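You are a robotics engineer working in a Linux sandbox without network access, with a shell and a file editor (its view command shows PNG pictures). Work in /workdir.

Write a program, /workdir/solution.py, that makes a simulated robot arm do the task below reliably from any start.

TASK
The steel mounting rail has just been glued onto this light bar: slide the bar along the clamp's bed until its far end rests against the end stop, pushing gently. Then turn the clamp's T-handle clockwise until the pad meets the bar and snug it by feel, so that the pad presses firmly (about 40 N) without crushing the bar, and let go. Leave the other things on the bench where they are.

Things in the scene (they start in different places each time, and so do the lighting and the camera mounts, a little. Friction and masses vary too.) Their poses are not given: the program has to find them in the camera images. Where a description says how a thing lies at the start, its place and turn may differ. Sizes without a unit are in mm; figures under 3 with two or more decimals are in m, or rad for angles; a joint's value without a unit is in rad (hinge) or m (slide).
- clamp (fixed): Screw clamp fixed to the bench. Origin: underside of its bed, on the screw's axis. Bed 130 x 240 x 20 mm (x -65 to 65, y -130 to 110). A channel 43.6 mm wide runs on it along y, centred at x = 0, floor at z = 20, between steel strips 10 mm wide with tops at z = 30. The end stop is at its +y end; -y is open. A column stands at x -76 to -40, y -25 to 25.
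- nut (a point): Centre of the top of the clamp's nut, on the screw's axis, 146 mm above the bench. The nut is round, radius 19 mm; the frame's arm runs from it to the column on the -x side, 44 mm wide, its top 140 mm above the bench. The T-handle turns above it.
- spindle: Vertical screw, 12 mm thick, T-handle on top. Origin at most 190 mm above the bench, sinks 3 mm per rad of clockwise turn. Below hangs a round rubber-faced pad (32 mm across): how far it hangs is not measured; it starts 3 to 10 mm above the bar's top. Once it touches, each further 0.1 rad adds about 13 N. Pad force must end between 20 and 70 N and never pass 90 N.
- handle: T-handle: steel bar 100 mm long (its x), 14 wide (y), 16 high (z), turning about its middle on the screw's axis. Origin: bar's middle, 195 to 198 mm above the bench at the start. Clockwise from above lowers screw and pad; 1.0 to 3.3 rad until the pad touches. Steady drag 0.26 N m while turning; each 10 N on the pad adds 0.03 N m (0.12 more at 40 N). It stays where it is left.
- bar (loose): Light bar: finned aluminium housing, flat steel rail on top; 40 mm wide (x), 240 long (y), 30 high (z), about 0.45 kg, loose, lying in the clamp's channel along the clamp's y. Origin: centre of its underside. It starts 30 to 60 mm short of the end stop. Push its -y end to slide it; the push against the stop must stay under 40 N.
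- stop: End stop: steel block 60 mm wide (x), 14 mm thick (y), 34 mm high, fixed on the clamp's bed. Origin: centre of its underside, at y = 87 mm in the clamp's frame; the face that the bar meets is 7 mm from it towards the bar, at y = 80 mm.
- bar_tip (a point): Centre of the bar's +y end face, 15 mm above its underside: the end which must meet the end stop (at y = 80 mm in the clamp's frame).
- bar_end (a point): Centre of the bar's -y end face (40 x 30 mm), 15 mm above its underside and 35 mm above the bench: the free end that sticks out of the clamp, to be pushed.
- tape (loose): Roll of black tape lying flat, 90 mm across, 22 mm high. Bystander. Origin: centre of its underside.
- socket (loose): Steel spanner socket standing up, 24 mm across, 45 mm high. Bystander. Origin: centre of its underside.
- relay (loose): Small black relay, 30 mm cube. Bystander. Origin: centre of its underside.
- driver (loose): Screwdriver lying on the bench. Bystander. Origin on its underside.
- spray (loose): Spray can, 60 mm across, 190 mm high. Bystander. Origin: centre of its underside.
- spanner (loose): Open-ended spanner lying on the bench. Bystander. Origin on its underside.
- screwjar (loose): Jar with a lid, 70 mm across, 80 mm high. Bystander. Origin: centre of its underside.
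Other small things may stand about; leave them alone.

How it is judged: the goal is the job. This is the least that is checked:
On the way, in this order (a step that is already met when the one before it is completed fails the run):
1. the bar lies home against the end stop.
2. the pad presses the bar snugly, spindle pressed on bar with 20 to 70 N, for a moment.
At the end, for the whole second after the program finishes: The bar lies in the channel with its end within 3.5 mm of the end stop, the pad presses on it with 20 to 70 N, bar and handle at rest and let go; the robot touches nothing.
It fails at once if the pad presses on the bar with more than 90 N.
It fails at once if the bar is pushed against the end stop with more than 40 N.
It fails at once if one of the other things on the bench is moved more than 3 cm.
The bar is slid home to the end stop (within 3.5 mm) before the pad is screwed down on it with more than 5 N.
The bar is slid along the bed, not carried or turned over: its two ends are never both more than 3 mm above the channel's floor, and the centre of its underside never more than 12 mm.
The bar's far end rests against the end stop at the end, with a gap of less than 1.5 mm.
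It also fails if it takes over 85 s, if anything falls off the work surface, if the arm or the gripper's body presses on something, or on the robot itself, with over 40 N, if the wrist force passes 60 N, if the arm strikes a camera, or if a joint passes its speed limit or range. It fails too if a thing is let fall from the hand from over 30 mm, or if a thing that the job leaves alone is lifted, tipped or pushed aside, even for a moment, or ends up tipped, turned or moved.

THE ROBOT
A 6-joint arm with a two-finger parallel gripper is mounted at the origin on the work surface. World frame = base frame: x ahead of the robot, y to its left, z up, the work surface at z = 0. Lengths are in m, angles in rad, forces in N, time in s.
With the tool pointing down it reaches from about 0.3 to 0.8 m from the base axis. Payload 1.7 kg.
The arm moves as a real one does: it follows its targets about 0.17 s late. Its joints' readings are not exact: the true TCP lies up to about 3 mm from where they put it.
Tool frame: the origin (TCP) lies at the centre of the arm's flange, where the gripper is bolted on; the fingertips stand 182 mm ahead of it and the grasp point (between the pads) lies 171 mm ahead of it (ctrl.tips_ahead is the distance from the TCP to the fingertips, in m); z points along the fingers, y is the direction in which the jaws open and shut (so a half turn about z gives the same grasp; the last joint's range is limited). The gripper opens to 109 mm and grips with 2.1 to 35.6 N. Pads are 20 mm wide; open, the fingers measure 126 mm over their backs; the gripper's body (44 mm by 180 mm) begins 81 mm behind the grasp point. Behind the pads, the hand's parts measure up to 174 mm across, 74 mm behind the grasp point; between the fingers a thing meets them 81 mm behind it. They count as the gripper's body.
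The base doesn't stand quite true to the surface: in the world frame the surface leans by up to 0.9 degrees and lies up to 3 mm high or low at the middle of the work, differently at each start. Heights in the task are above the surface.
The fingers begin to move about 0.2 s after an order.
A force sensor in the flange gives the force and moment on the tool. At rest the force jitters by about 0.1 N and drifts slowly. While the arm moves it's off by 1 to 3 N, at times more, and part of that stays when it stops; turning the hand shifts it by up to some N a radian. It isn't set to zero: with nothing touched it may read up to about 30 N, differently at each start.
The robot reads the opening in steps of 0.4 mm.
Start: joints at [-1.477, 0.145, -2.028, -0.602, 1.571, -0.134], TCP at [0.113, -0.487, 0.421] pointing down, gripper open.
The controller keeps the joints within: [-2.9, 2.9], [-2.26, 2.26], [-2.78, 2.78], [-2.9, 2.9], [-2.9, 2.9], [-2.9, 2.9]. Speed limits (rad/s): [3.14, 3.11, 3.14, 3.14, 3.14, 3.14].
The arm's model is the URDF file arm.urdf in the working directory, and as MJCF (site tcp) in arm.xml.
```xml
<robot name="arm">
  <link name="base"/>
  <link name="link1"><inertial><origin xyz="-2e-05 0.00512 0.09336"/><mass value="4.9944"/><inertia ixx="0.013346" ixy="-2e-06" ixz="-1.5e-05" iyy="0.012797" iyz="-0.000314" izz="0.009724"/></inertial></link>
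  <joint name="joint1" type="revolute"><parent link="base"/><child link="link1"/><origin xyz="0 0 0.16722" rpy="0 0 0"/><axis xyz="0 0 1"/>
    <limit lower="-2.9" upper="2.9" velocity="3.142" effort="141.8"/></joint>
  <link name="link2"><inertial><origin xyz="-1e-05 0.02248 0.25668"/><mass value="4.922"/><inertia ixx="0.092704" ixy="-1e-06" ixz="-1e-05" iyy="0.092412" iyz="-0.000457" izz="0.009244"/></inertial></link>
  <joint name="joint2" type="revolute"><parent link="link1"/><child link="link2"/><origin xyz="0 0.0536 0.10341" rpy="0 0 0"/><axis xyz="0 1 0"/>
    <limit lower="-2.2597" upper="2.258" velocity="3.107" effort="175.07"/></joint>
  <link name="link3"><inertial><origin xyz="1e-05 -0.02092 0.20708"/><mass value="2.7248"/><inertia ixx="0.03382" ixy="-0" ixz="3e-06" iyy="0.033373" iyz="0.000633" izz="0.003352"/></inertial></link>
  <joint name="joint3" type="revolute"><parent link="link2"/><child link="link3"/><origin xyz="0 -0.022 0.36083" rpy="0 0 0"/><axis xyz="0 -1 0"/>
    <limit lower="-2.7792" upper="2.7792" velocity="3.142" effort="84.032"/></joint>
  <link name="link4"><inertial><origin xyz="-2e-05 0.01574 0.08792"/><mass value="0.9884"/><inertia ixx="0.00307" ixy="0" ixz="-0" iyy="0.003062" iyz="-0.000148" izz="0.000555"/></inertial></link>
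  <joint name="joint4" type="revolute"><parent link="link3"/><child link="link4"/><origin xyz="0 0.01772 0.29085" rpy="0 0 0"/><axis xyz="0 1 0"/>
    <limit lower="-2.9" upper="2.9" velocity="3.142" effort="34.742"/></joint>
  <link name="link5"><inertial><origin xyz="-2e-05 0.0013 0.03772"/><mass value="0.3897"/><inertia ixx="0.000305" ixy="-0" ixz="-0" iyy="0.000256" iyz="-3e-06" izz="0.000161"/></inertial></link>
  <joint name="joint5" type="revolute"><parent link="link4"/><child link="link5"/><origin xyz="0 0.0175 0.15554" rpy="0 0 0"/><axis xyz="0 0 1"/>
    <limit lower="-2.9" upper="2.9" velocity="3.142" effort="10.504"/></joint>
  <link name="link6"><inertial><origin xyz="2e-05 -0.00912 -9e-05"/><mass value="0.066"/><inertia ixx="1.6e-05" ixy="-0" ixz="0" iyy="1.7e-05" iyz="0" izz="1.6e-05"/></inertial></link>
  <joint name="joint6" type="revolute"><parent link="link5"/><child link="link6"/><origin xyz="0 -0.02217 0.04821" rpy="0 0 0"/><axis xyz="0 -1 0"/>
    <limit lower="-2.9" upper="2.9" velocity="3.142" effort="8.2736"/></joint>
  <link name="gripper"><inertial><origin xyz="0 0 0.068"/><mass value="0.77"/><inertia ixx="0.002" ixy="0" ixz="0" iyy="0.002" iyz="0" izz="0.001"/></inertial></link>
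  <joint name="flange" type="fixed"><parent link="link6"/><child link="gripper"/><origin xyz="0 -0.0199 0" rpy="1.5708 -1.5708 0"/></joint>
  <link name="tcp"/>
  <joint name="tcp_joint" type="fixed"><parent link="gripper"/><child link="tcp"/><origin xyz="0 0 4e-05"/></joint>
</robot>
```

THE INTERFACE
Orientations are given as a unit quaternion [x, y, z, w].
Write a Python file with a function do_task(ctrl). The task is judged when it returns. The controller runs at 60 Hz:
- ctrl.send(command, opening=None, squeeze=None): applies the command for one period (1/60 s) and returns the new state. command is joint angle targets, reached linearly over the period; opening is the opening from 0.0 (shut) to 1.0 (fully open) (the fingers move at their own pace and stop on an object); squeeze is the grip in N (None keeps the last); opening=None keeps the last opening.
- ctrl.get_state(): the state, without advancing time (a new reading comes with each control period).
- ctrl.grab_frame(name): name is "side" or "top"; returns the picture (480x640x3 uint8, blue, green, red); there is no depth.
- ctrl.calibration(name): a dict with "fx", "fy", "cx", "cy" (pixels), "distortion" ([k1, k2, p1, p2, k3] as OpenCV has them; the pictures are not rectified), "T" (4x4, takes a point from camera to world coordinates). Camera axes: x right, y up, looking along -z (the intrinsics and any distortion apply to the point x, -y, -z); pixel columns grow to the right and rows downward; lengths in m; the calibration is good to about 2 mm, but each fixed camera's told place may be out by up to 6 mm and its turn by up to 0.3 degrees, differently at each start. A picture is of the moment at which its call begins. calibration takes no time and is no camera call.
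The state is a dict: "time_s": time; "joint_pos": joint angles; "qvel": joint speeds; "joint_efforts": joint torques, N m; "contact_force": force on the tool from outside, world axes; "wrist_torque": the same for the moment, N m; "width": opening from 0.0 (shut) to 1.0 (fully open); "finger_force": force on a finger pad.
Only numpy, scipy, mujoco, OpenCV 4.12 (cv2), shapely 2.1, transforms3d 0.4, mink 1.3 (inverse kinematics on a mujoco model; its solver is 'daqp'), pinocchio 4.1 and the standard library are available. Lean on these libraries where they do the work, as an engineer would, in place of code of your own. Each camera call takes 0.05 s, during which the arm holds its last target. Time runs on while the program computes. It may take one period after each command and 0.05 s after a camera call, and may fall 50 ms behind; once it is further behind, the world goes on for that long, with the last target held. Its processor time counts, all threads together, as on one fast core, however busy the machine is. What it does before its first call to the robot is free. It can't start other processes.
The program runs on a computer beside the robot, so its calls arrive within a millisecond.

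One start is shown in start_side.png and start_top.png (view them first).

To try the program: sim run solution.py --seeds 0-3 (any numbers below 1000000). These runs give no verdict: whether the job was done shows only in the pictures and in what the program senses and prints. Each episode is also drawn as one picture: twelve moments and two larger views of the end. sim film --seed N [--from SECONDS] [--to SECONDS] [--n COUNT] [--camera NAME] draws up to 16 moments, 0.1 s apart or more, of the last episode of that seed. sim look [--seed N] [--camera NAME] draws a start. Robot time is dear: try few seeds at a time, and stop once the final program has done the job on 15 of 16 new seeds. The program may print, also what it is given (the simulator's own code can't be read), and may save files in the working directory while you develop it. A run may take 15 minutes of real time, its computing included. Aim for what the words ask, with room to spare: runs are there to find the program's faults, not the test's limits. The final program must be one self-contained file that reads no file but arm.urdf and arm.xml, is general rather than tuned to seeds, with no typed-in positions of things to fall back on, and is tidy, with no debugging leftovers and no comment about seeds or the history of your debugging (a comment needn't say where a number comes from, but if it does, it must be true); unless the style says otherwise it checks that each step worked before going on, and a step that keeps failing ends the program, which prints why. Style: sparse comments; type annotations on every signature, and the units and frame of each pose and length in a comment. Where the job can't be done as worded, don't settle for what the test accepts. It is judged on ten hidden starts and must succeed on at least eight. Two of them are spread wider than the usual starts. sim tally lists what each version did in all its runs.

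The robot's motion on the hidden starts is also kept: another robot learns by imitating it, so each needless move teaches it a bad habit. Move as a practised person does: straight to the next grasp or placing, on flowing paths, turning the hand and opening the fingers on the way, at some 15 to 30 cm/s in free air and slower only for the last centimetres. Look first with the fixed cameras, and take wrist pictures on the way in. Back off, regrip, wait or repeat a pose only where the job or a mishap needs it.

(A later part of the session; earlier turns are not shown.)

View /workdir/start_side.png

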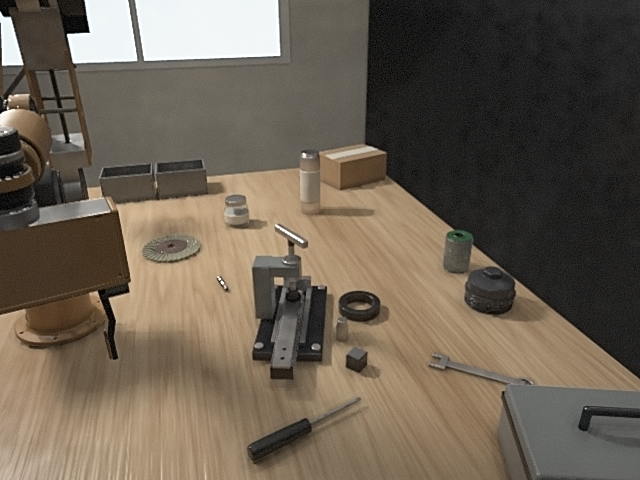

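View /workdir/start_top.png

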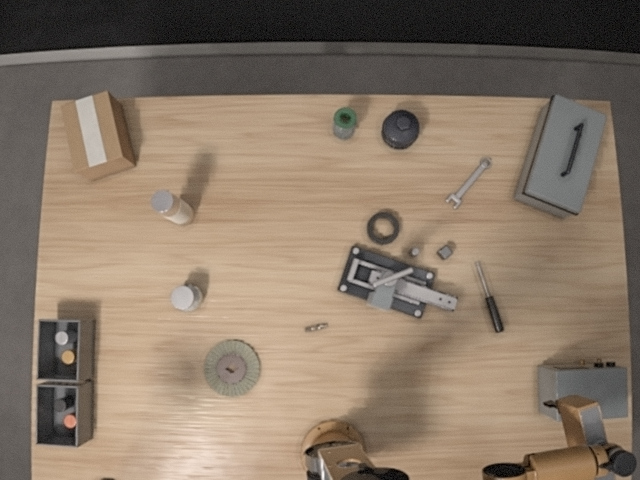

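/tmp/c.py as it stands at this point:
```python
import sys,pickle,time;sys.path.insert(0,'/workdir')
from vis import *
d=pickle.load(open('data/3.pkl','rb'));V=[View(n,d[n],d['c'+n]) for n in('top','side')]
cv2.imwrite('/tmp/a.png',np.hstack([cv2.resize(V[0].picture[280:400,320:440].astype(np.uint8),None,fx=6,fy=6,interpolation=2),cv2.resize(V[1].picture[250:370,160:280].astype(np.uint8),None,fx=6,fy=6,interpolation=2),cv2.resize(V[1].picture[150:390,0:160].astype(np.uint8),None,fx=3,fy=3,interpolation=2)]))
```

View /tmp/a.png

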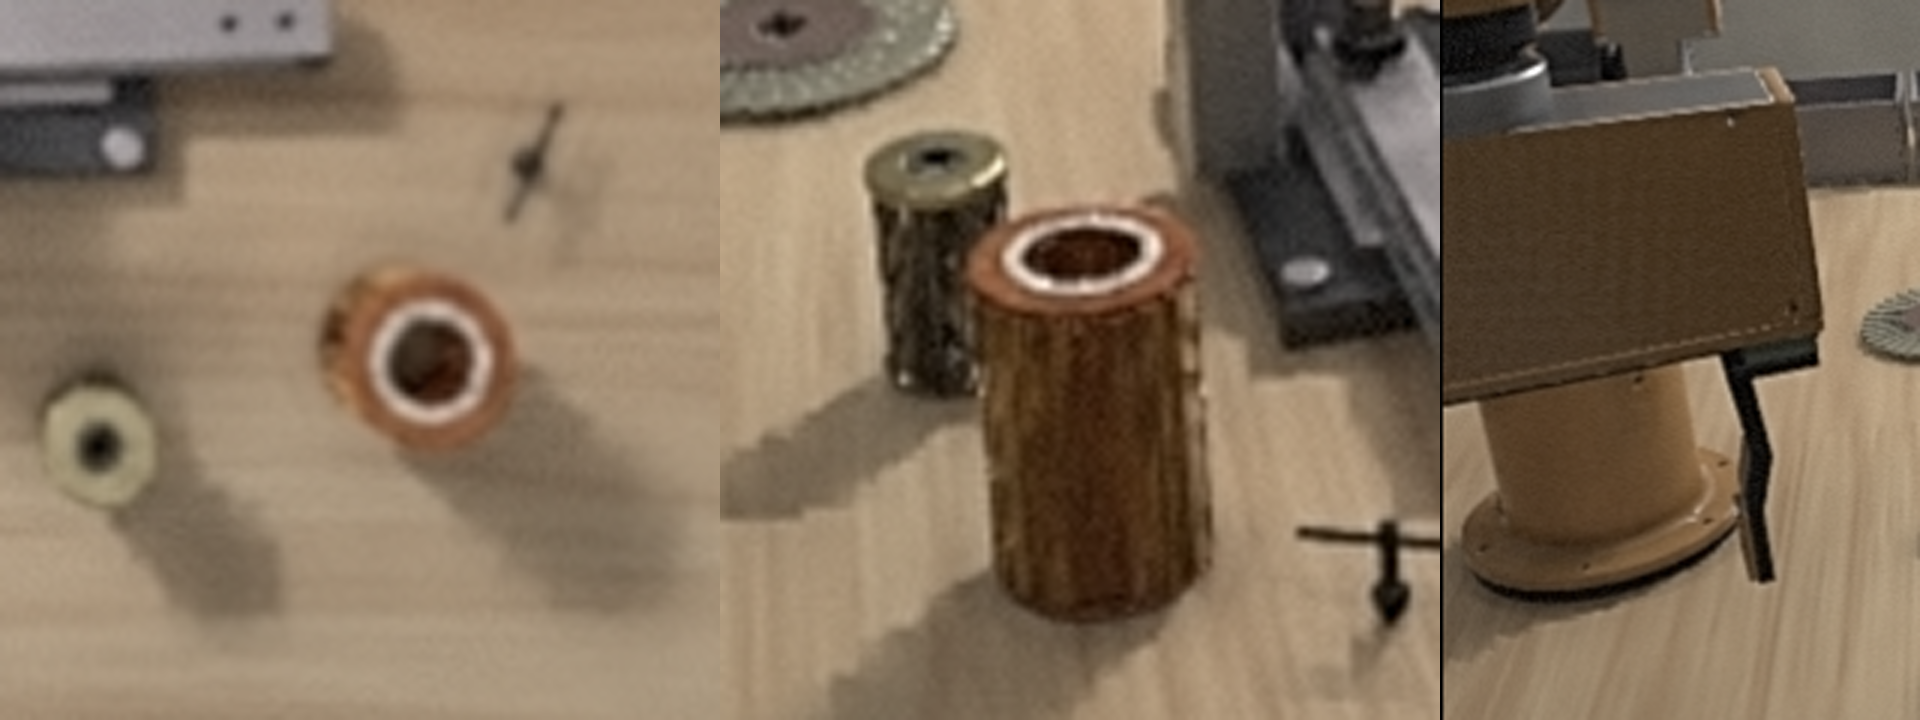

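```bash
cd /workdir; cat >> /tmp/c.py <<'E'
def tri(ps):
    A=np.zeros((3,3));b=np.zeros(3)
    for v,p in zip(V,ps):
        r=np.linalg.solve(v.P,[*p,1]);r/=np.linalg.norm(r);M=np.eye(3)-np.outer(r,r);A+=M;b+=M@v.eye
    return np.linalg.solve(A,b)
print(tri([(320+430/6,280+360/6),(160+(1083-720)/6,250+255/6)]))
print(tri([(320+98/6,280+445/6),(160+(935-720)/6,250+160/6)]))
print(tri([(320+527/6,280+165/6),(160+(1388-720)/6,250+530/6)]))
E
python3 /tmp/c.py
```

```text
[ 0.31940158 -0.15272273  0.10283336]
[ 0.28004176 -0.0178999   0.07190026]
[ 0.4019555  -0.20658252  0.02516236]
```

```bash
cd /workdir; mkdir -p logs; cat > mot0.py <<'E'

import mink, mujoco
DT=1/60
class Arm:
    def __init__(s,ctrl,model):
        s.ctrl=ctrl;s.cfg=mink.Configuration(model);s.fk=mink.Configuration(model)
        s.task=mink.FrameTask("tcp","site",1.0,1.0)
        s.state=ctrl.get_state();s.cfg.update(np.array(s.state["joint_pos"]))
        s.pose=s.measured();s.log=[];s.tag=0
    def measured(s):
        q=np.array(s.state["joint_pos"]);s.fk.update(q)
        T=s.fk.get_transform_frame_to_world("tcp","site").as_matrix()
        return np.r_[T[:3,3]+s.ctrl.tips_ahead*T[:3,2],q[0]-q[5]]
    def step(s,pose,opening=None,squeeze=None):
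        s.pose=np.array(pose)
        R=rot_z(pose[3])*[1,-1,-1]
        s.task.set_target(mink.SE3.from_rotation_and_translation(mink.SO3.from_matrix(R),pose[:3]+[0,0,s.ctrl.tips_ahead]))
        for _ in range(2): s.cfg.integrate_inplace(mink.solve_ik(s.cfg,[s.task],1.0,"daqp",damping=1e-9),1.0)
        s.state=st=s.ctrl.send(s.cfg.q,opening,squeeze)
        s.log.append(np.r_[st["time_s"],s.tag,s.pose,s.measured(),st["contact_force"],st["wrist_torque"],st["width"],st["finger_force"],st["joint_efforts"][5],st["joint_pos"][5]])
    def glide(s,pts,T,**k):
        from scipy.interpolate import BPoly
        b=BPoly(np.array([s.pose,*pts])[:,None],[0,1])
        for u in np.linspace(0,1,int(T/DT))[1:]: s.step(b(u**3*(10-15*u+6*u*u)),**k)
    def hold(s,T,**k):
        for _ in range(int(T/DT)): s.step(s.pose,**k)
    def F(s,n=4): return np.mean(s.log[-n:],axis=0)[10:16]
def do_task(ctrl):
    import time,pickle
    model=mujoco.MjModel.from_xml_path("arm.xml");T=bed_templates()
    V=[View(n,ctrl.grab_frame(n),ctrl.calibration(n)) for n in ("top","side")]
    sc=locate(*V,T);print(sc.round(4))
    a=Arm(ctrl,model);R=clamp_rotation(sc)
    W=lambda y,z,psi:np.r_[sc[:3]+R@[0,y,z],psi]
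    psi=sc[YAW];y0=-.16-sc[GAP]-.01-.018;d=np.r_[R[:,1],0]
    pics={}
    try:
        a.glide([W(y0,.24,psi),W(y0,.2,psi),W(y0,.034,psi)],3,opening=0,squeeze=30)
        a.tag=1;a.hold(.4);f0=a.F(10)
        a.tag=2;a.glide([W(-.17-.014,.034,psi)],1.5)
        a.tag=3
        for i in range(400):
            a.step(a.pose+d*.006*DT)
            if -(a.F(2)-f0)[:3]@d[:3]>8:break
        a.tag=4;a.hold(.5);print("contact",R.T@(a.measured()[:3]-sc[:3]),a.F()-f0)
        h=sc[YAW]+sc[ANGLE];q1=np.arctan2(sc[1],sc[0])-np.arcsin(.0668/np.hypot(*sc[:2]))
        q6=(q1-h+2.86)%np.pi-2.86;h=q1-q6;print("q6",q6)
        a.tag=5;a.glide([W(-.2,.04,psi),W(-.2,.3,psi),W(-.1,.28,h),W(0,.3,h),W(0,.1965-.014,h)],3.5,opening=.4)
        a.tag=6;a.hold(.5);f0=a.F(10)
        g=np.array([.0002,.0002,.0002,0])
        a.tag=7
        for i in range(120): a.step(a.pose+g*(a.F(2)-f0)[:4]*DT,0,8 if i<70 else 35)
        a.tag=8;th=0;tq=[]
        for i in range(700):
            w=min(.6,i*DT);th+=w*DT
            a.step(a.pose+g*(a.F(2)-f0)[:4]*DT+np.array([0,0,-.003,-1])*w*DT)
            f=a.F(6)-f0;tq.append(f[5])
            if np.linalg.norm(f[:3])>35 or a.cfg.q[5]>2.86 or (th>.9 and f[5]>np.median(tq[50:])+.09): break
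        a.tag=9;a.hold(.6);a.tag=10;a.hold(.7,opening=.4)
        a.tag=11;a.glide([a.pose+[0,0,.06,0]],1)
    finally:
        n="logs/%d.pkl"%(time.time()*1e3);pickle.dump((sc,np.array(a.log)),open(n,"wb"));print(n)
E
cat vis.py mot0.py > probe.py; sim run probe.py --seeds 0-1 | tee /tmp/o.txt
cat > /tmp/plot.py <<'E'
import sys,pickle,numpy as np,cv2
def plot(panels,t,out,W=1800,H=200,tags=None):
    ims=[]
    for name,Y in panels:
        Y=np.array(Y).reshape(len(t),-1);im=np.full((H,W,3),255,np.uint8);lo,hi=Y.min(),Y.max()+1e-9
        X=60+(t-t.min())/(np.ptp(t))*(W-70);f=lambda y:H-15-(y-lo)/(hi-lo)*(H-30)
        st=10**np.floor(np.log10((hi-lo)/2));st*= 1 if (hi-lo)/st<9 else 2
        for g in np.arange(np.ceil(lo/st)*st,hi,st):
            cv2.line(im,(60,int(f(g))),(W,int(f(g))),(225,)*3);cv2.putText(im,'%.3g'%round(g,6),(2,int(f(g))+4),0,.4,(0,0,0))
        for g in np.arange(np.ceil(t.min()),t.max()):
            x=int(60+(g-t.min())/np.ptp(t)*(W-70));cv2.line(im,(x,0),(x,H),(225,)*3);cv2.putText(im,'%g'%g,(x,H-2),0,.4,(0,0,0))
        if tags is not None:
            for i in np.nonzero(np.diff(tags))[0]: cv2.line(im,(int(X[i]),0),(int(X[i]),H),(200,150,200))
        for y,c in zip(Y.T,[(0,0,255),(0,150,0),(255,0,0),(0,0,0)]): cv2.polylines(im,[np.c_[X,f(y)].astype(np.int32)],False,c,1,16)
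        cv2.putText(im,name,(70,14),0,.5,(0,0,0));ims.append(im)
    cv2.imwrite(out,np.vstack(ims))
if __name__=="__main__":
    sc,L=pickle.load(open(sys.argv[1],'rb'))[:2];t0=float(sys.argv[3]) if len(sys.argv)>3 else 0
    L=L[L[:,0]>t0]
    if len(sys.argv)>4:L=L[L[:,0]<float(sys.argv[4])]
    plot([("F",L[:,10:13]-L[0,10:13]),("Mxy",L[:,13:15]-L[0,13:15]),("Mz, -j6",np.c_[L[:,15]-L[0,15]]),("cmd-meas mm",1e3*(L[:,2:5]-L[:,6:9]).clip(-.006,.006)),("meas xy mm",1e3*(L[:,6:8]-sc[:2]).clip(-.01,.01)),("width mm/ff",np.c_[(L[:,16]*109).clip(0,45),L[:,17]]),("yaw",L[:,[5,9]])],L[:,0],sys.argv[2],tags=L[:,1])
E
i=0; for f in $(grep -o 'logs/.*pkl' /tmp/o.txt); do python3 /tmp/plot.py $f /tmp/p$i.png; i=$((i+1)); done
```

View /tmp/p0.png

View /tmp/p1.png

```text
seed 0: stopped at 7.85 s: the force at the wrist passed 60 N (7.85 s, 0.34 s of it while the program computed)
  peaks (forces smoothed over 0.04 s; joint_speed as a share of its limit): {'wrist_N': 60.04, 'joint_speed': 0.32}
  printed:
    [ 5.3860e-01  4.2800e-02 -2.0000e-03  2.7000e-03  1.8000e-03 -3.3910e-01
     -1.5510e-01  3.5300e-02  9.8150e-01 -1.2840e-01 -2.0588e+00  3.3900e-02]
    contact [-5.63180539e-05 -1.76665100e-01  3.39383890e-02] [ -4.64308046 -10.02257696   1.50649562  -1.85340207   0.91918076
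       0.0399524 ]
    q6 -2.6921165286969337
    logs/1799224736435.pkl
seed 1: stopped at 8.27 s: the force at the wrist passed 60 N (8.27 s, 0.31 s of it while the program computed)
  peaks (forces smoothed over 0.04 s; joint_speed as a share of its limit): {'wrist_N': 60.04, 'joint_speed': 0.44}
  printed:
    [ 6.3920e-01  1.4910e-01 -2.2000e-03 -3.0000e-04  4.4000e-03  3.1340e-01
     -5.9810e-01  4.7200e-02 -1.1446e+00  1.6880e+00  1.4634e+00  2.3716e+00]
    contact [-0.00058602 -0.17422886  0.03414551] [ 2.17711630e+00 -9.70896492e+00 -1.83415474e+00 -1.68694032e+00
     -4.29837126e-01 -6.27030182e-03]
    q6 -2.729714461405934
    logs/1799224737021.pkl
seed 0 drawn, picture: /workdir/pics/film_28_0.png
seed 1 drawn, picture: /workdir/pics/film_28_1.png
2 run
```

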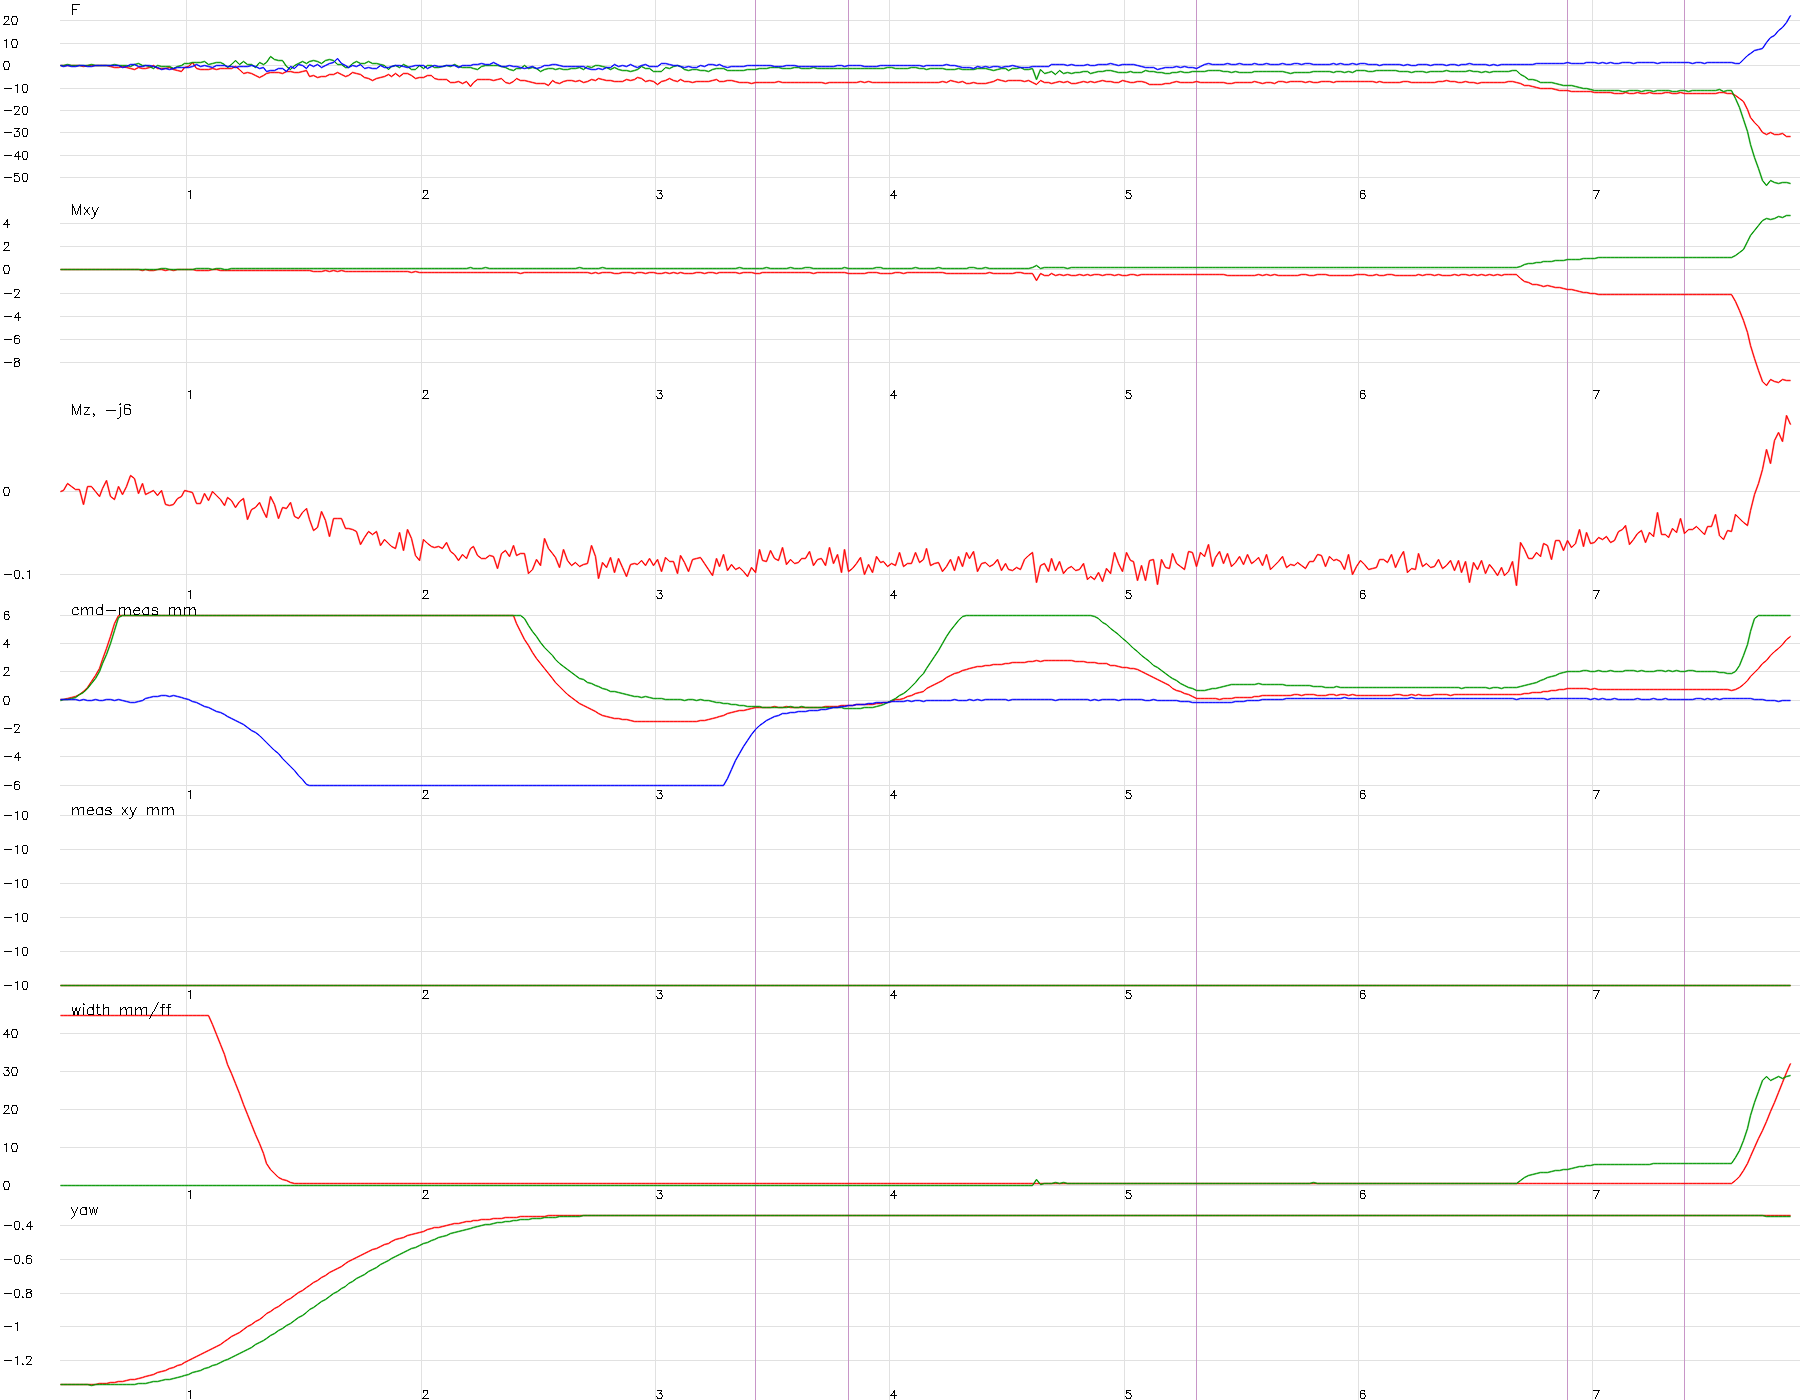

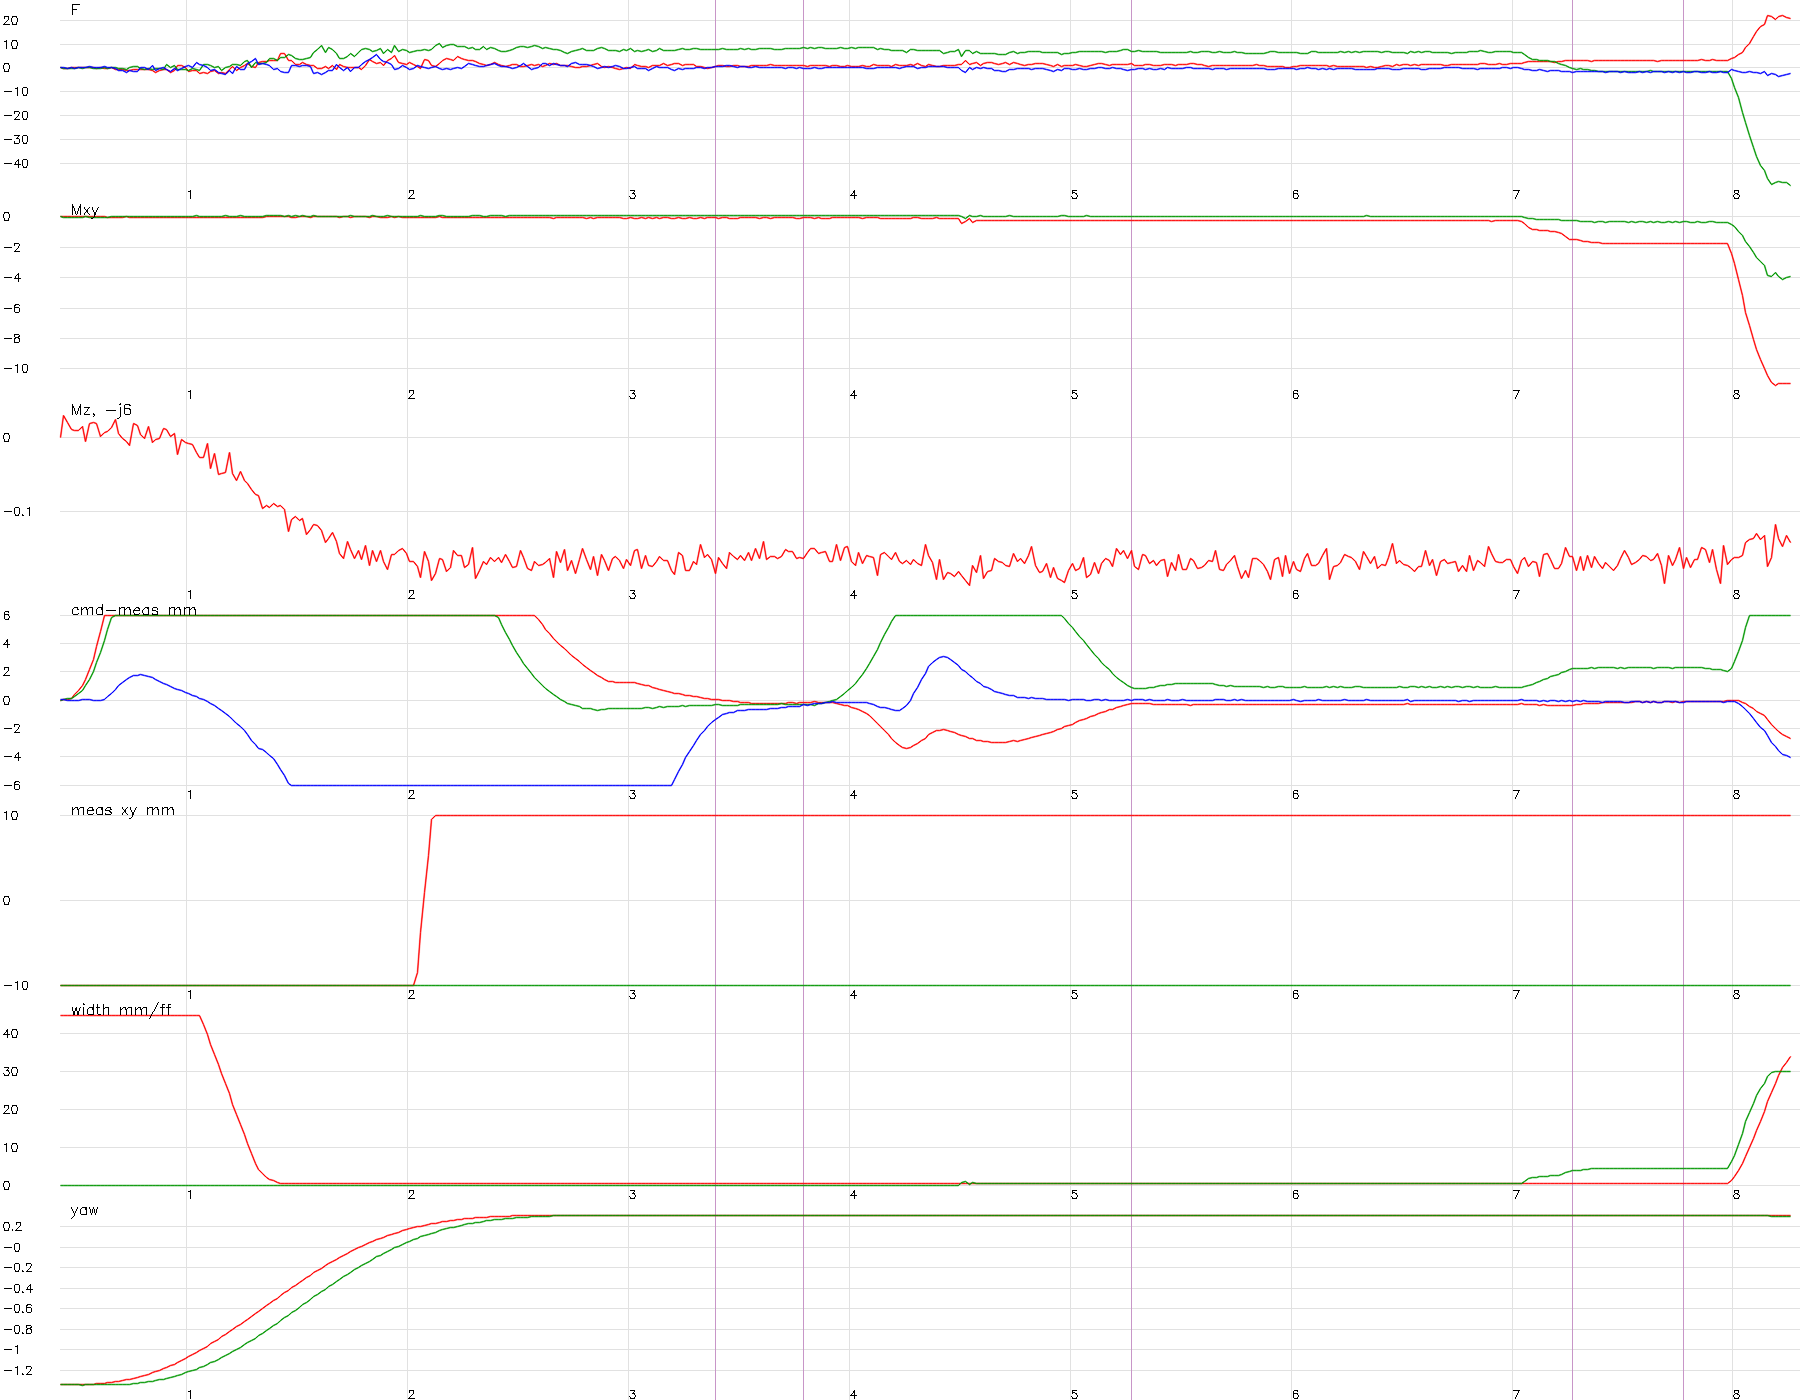

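```bash
cd /workdir; python3 - <<'E'
s=open('mot0.py').read()
s=s.replace("psi=sc[YAW];y0","psi=sc[YAW]+np.pi/2;y0")
s=s.replace("W(0,.1965-.014,h)],3.5,opening=.4)","W(0,.25,h)],3)\n        a.glide([W(0,.1965-.014,h)],1,opening=.4)")
s=s.replace("(th>.9 and f[5]>np.median(tq[50:])+.09)","(th>1.1 and f[5]>tq[-35]+.1)")
open('mot0.py','w').write(s)
s=open('/tmp/plot.py').read()
s=s.replace('("Mz, -j6",np.c_[L[:,15]-L[0,15]])','("Mz",np.c_[L[:,15]-L[0,15]]),("j6",L[:,18])')
open('/tmp/plot.py','w').write(s)
E
cat vis.py mot0.py > probe.py; sim run probe.py --seeds 0-1 | tee /tmp/o.txt;i=0; for f in $(grep -o 'logs/.*pkl' /tmp/o.txt); do python3 /tmp/plot.py $f /tmp/p$i.png; i=$((i+1)); done
```

View /tmp/p0.png

View /tmp/p1.png

```text
seed 0: stopped at 12.88 s: the force at the wrist passed 60 N (12.88 s, 0.34 s of it while the program computed)
  peaks (forces smoothed over 0.04 s; joint_speed as a share of its limit): {'wrist_N': 62.74, 'joint_speed': 0.43}
  printed:
    [ 5.3860e-01  4.2800e-02 -2.0000e-03  2.7000e-03  1.8000e-03 -3.3910e-01
     -1.5510e-01  3.5300e-02  9.8150e-01 -1.2840e-01 -2.0588e+00  3.3900e-02]
    contact [-1.72437890e-05 -1.77765666e-01  3.39361294e-02] [-4.71946525 -9.91576806  1.85233229 -1.84852427  0.90490782  0.01696544]
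    q6 -2.6921165286969337
    logs/1799224772560.pkl
seed 1: ran (21.47 s, 0.31 s of it while the program computed)
  peaks (forces smoothed over 0.04 s; joint_speed as a share of its limit): {'wrist_N': 34.58, 'joint_speed': 0.53}
  printed:
    [ 6.3920e-01  1.4910e-01 -2.2000e-03 -3.0000e-04  4.4000e-03  3.1340e-01
     -5.9810e-01  4.7200e-02 -1.1446e+00  1.6880e+00  1.4634e+00  2.3716e+00]
    contact [-0.00051844 -0.17531383  0.0342107 ] [ 2.30184532e+00 -9.51815269e+00 -1.93048927e+00 -1.68050366e+00
     -4.26703130e-01 -6.02620571e-03]
    q6 -2.729714461405934
    logs/1799224779762.pkl
seed 0 drawn, picture: /workdir/pics/film_30_0.png
seed 1 drawn, picture: /workdir/pics/film_30_1.png
2 run
```

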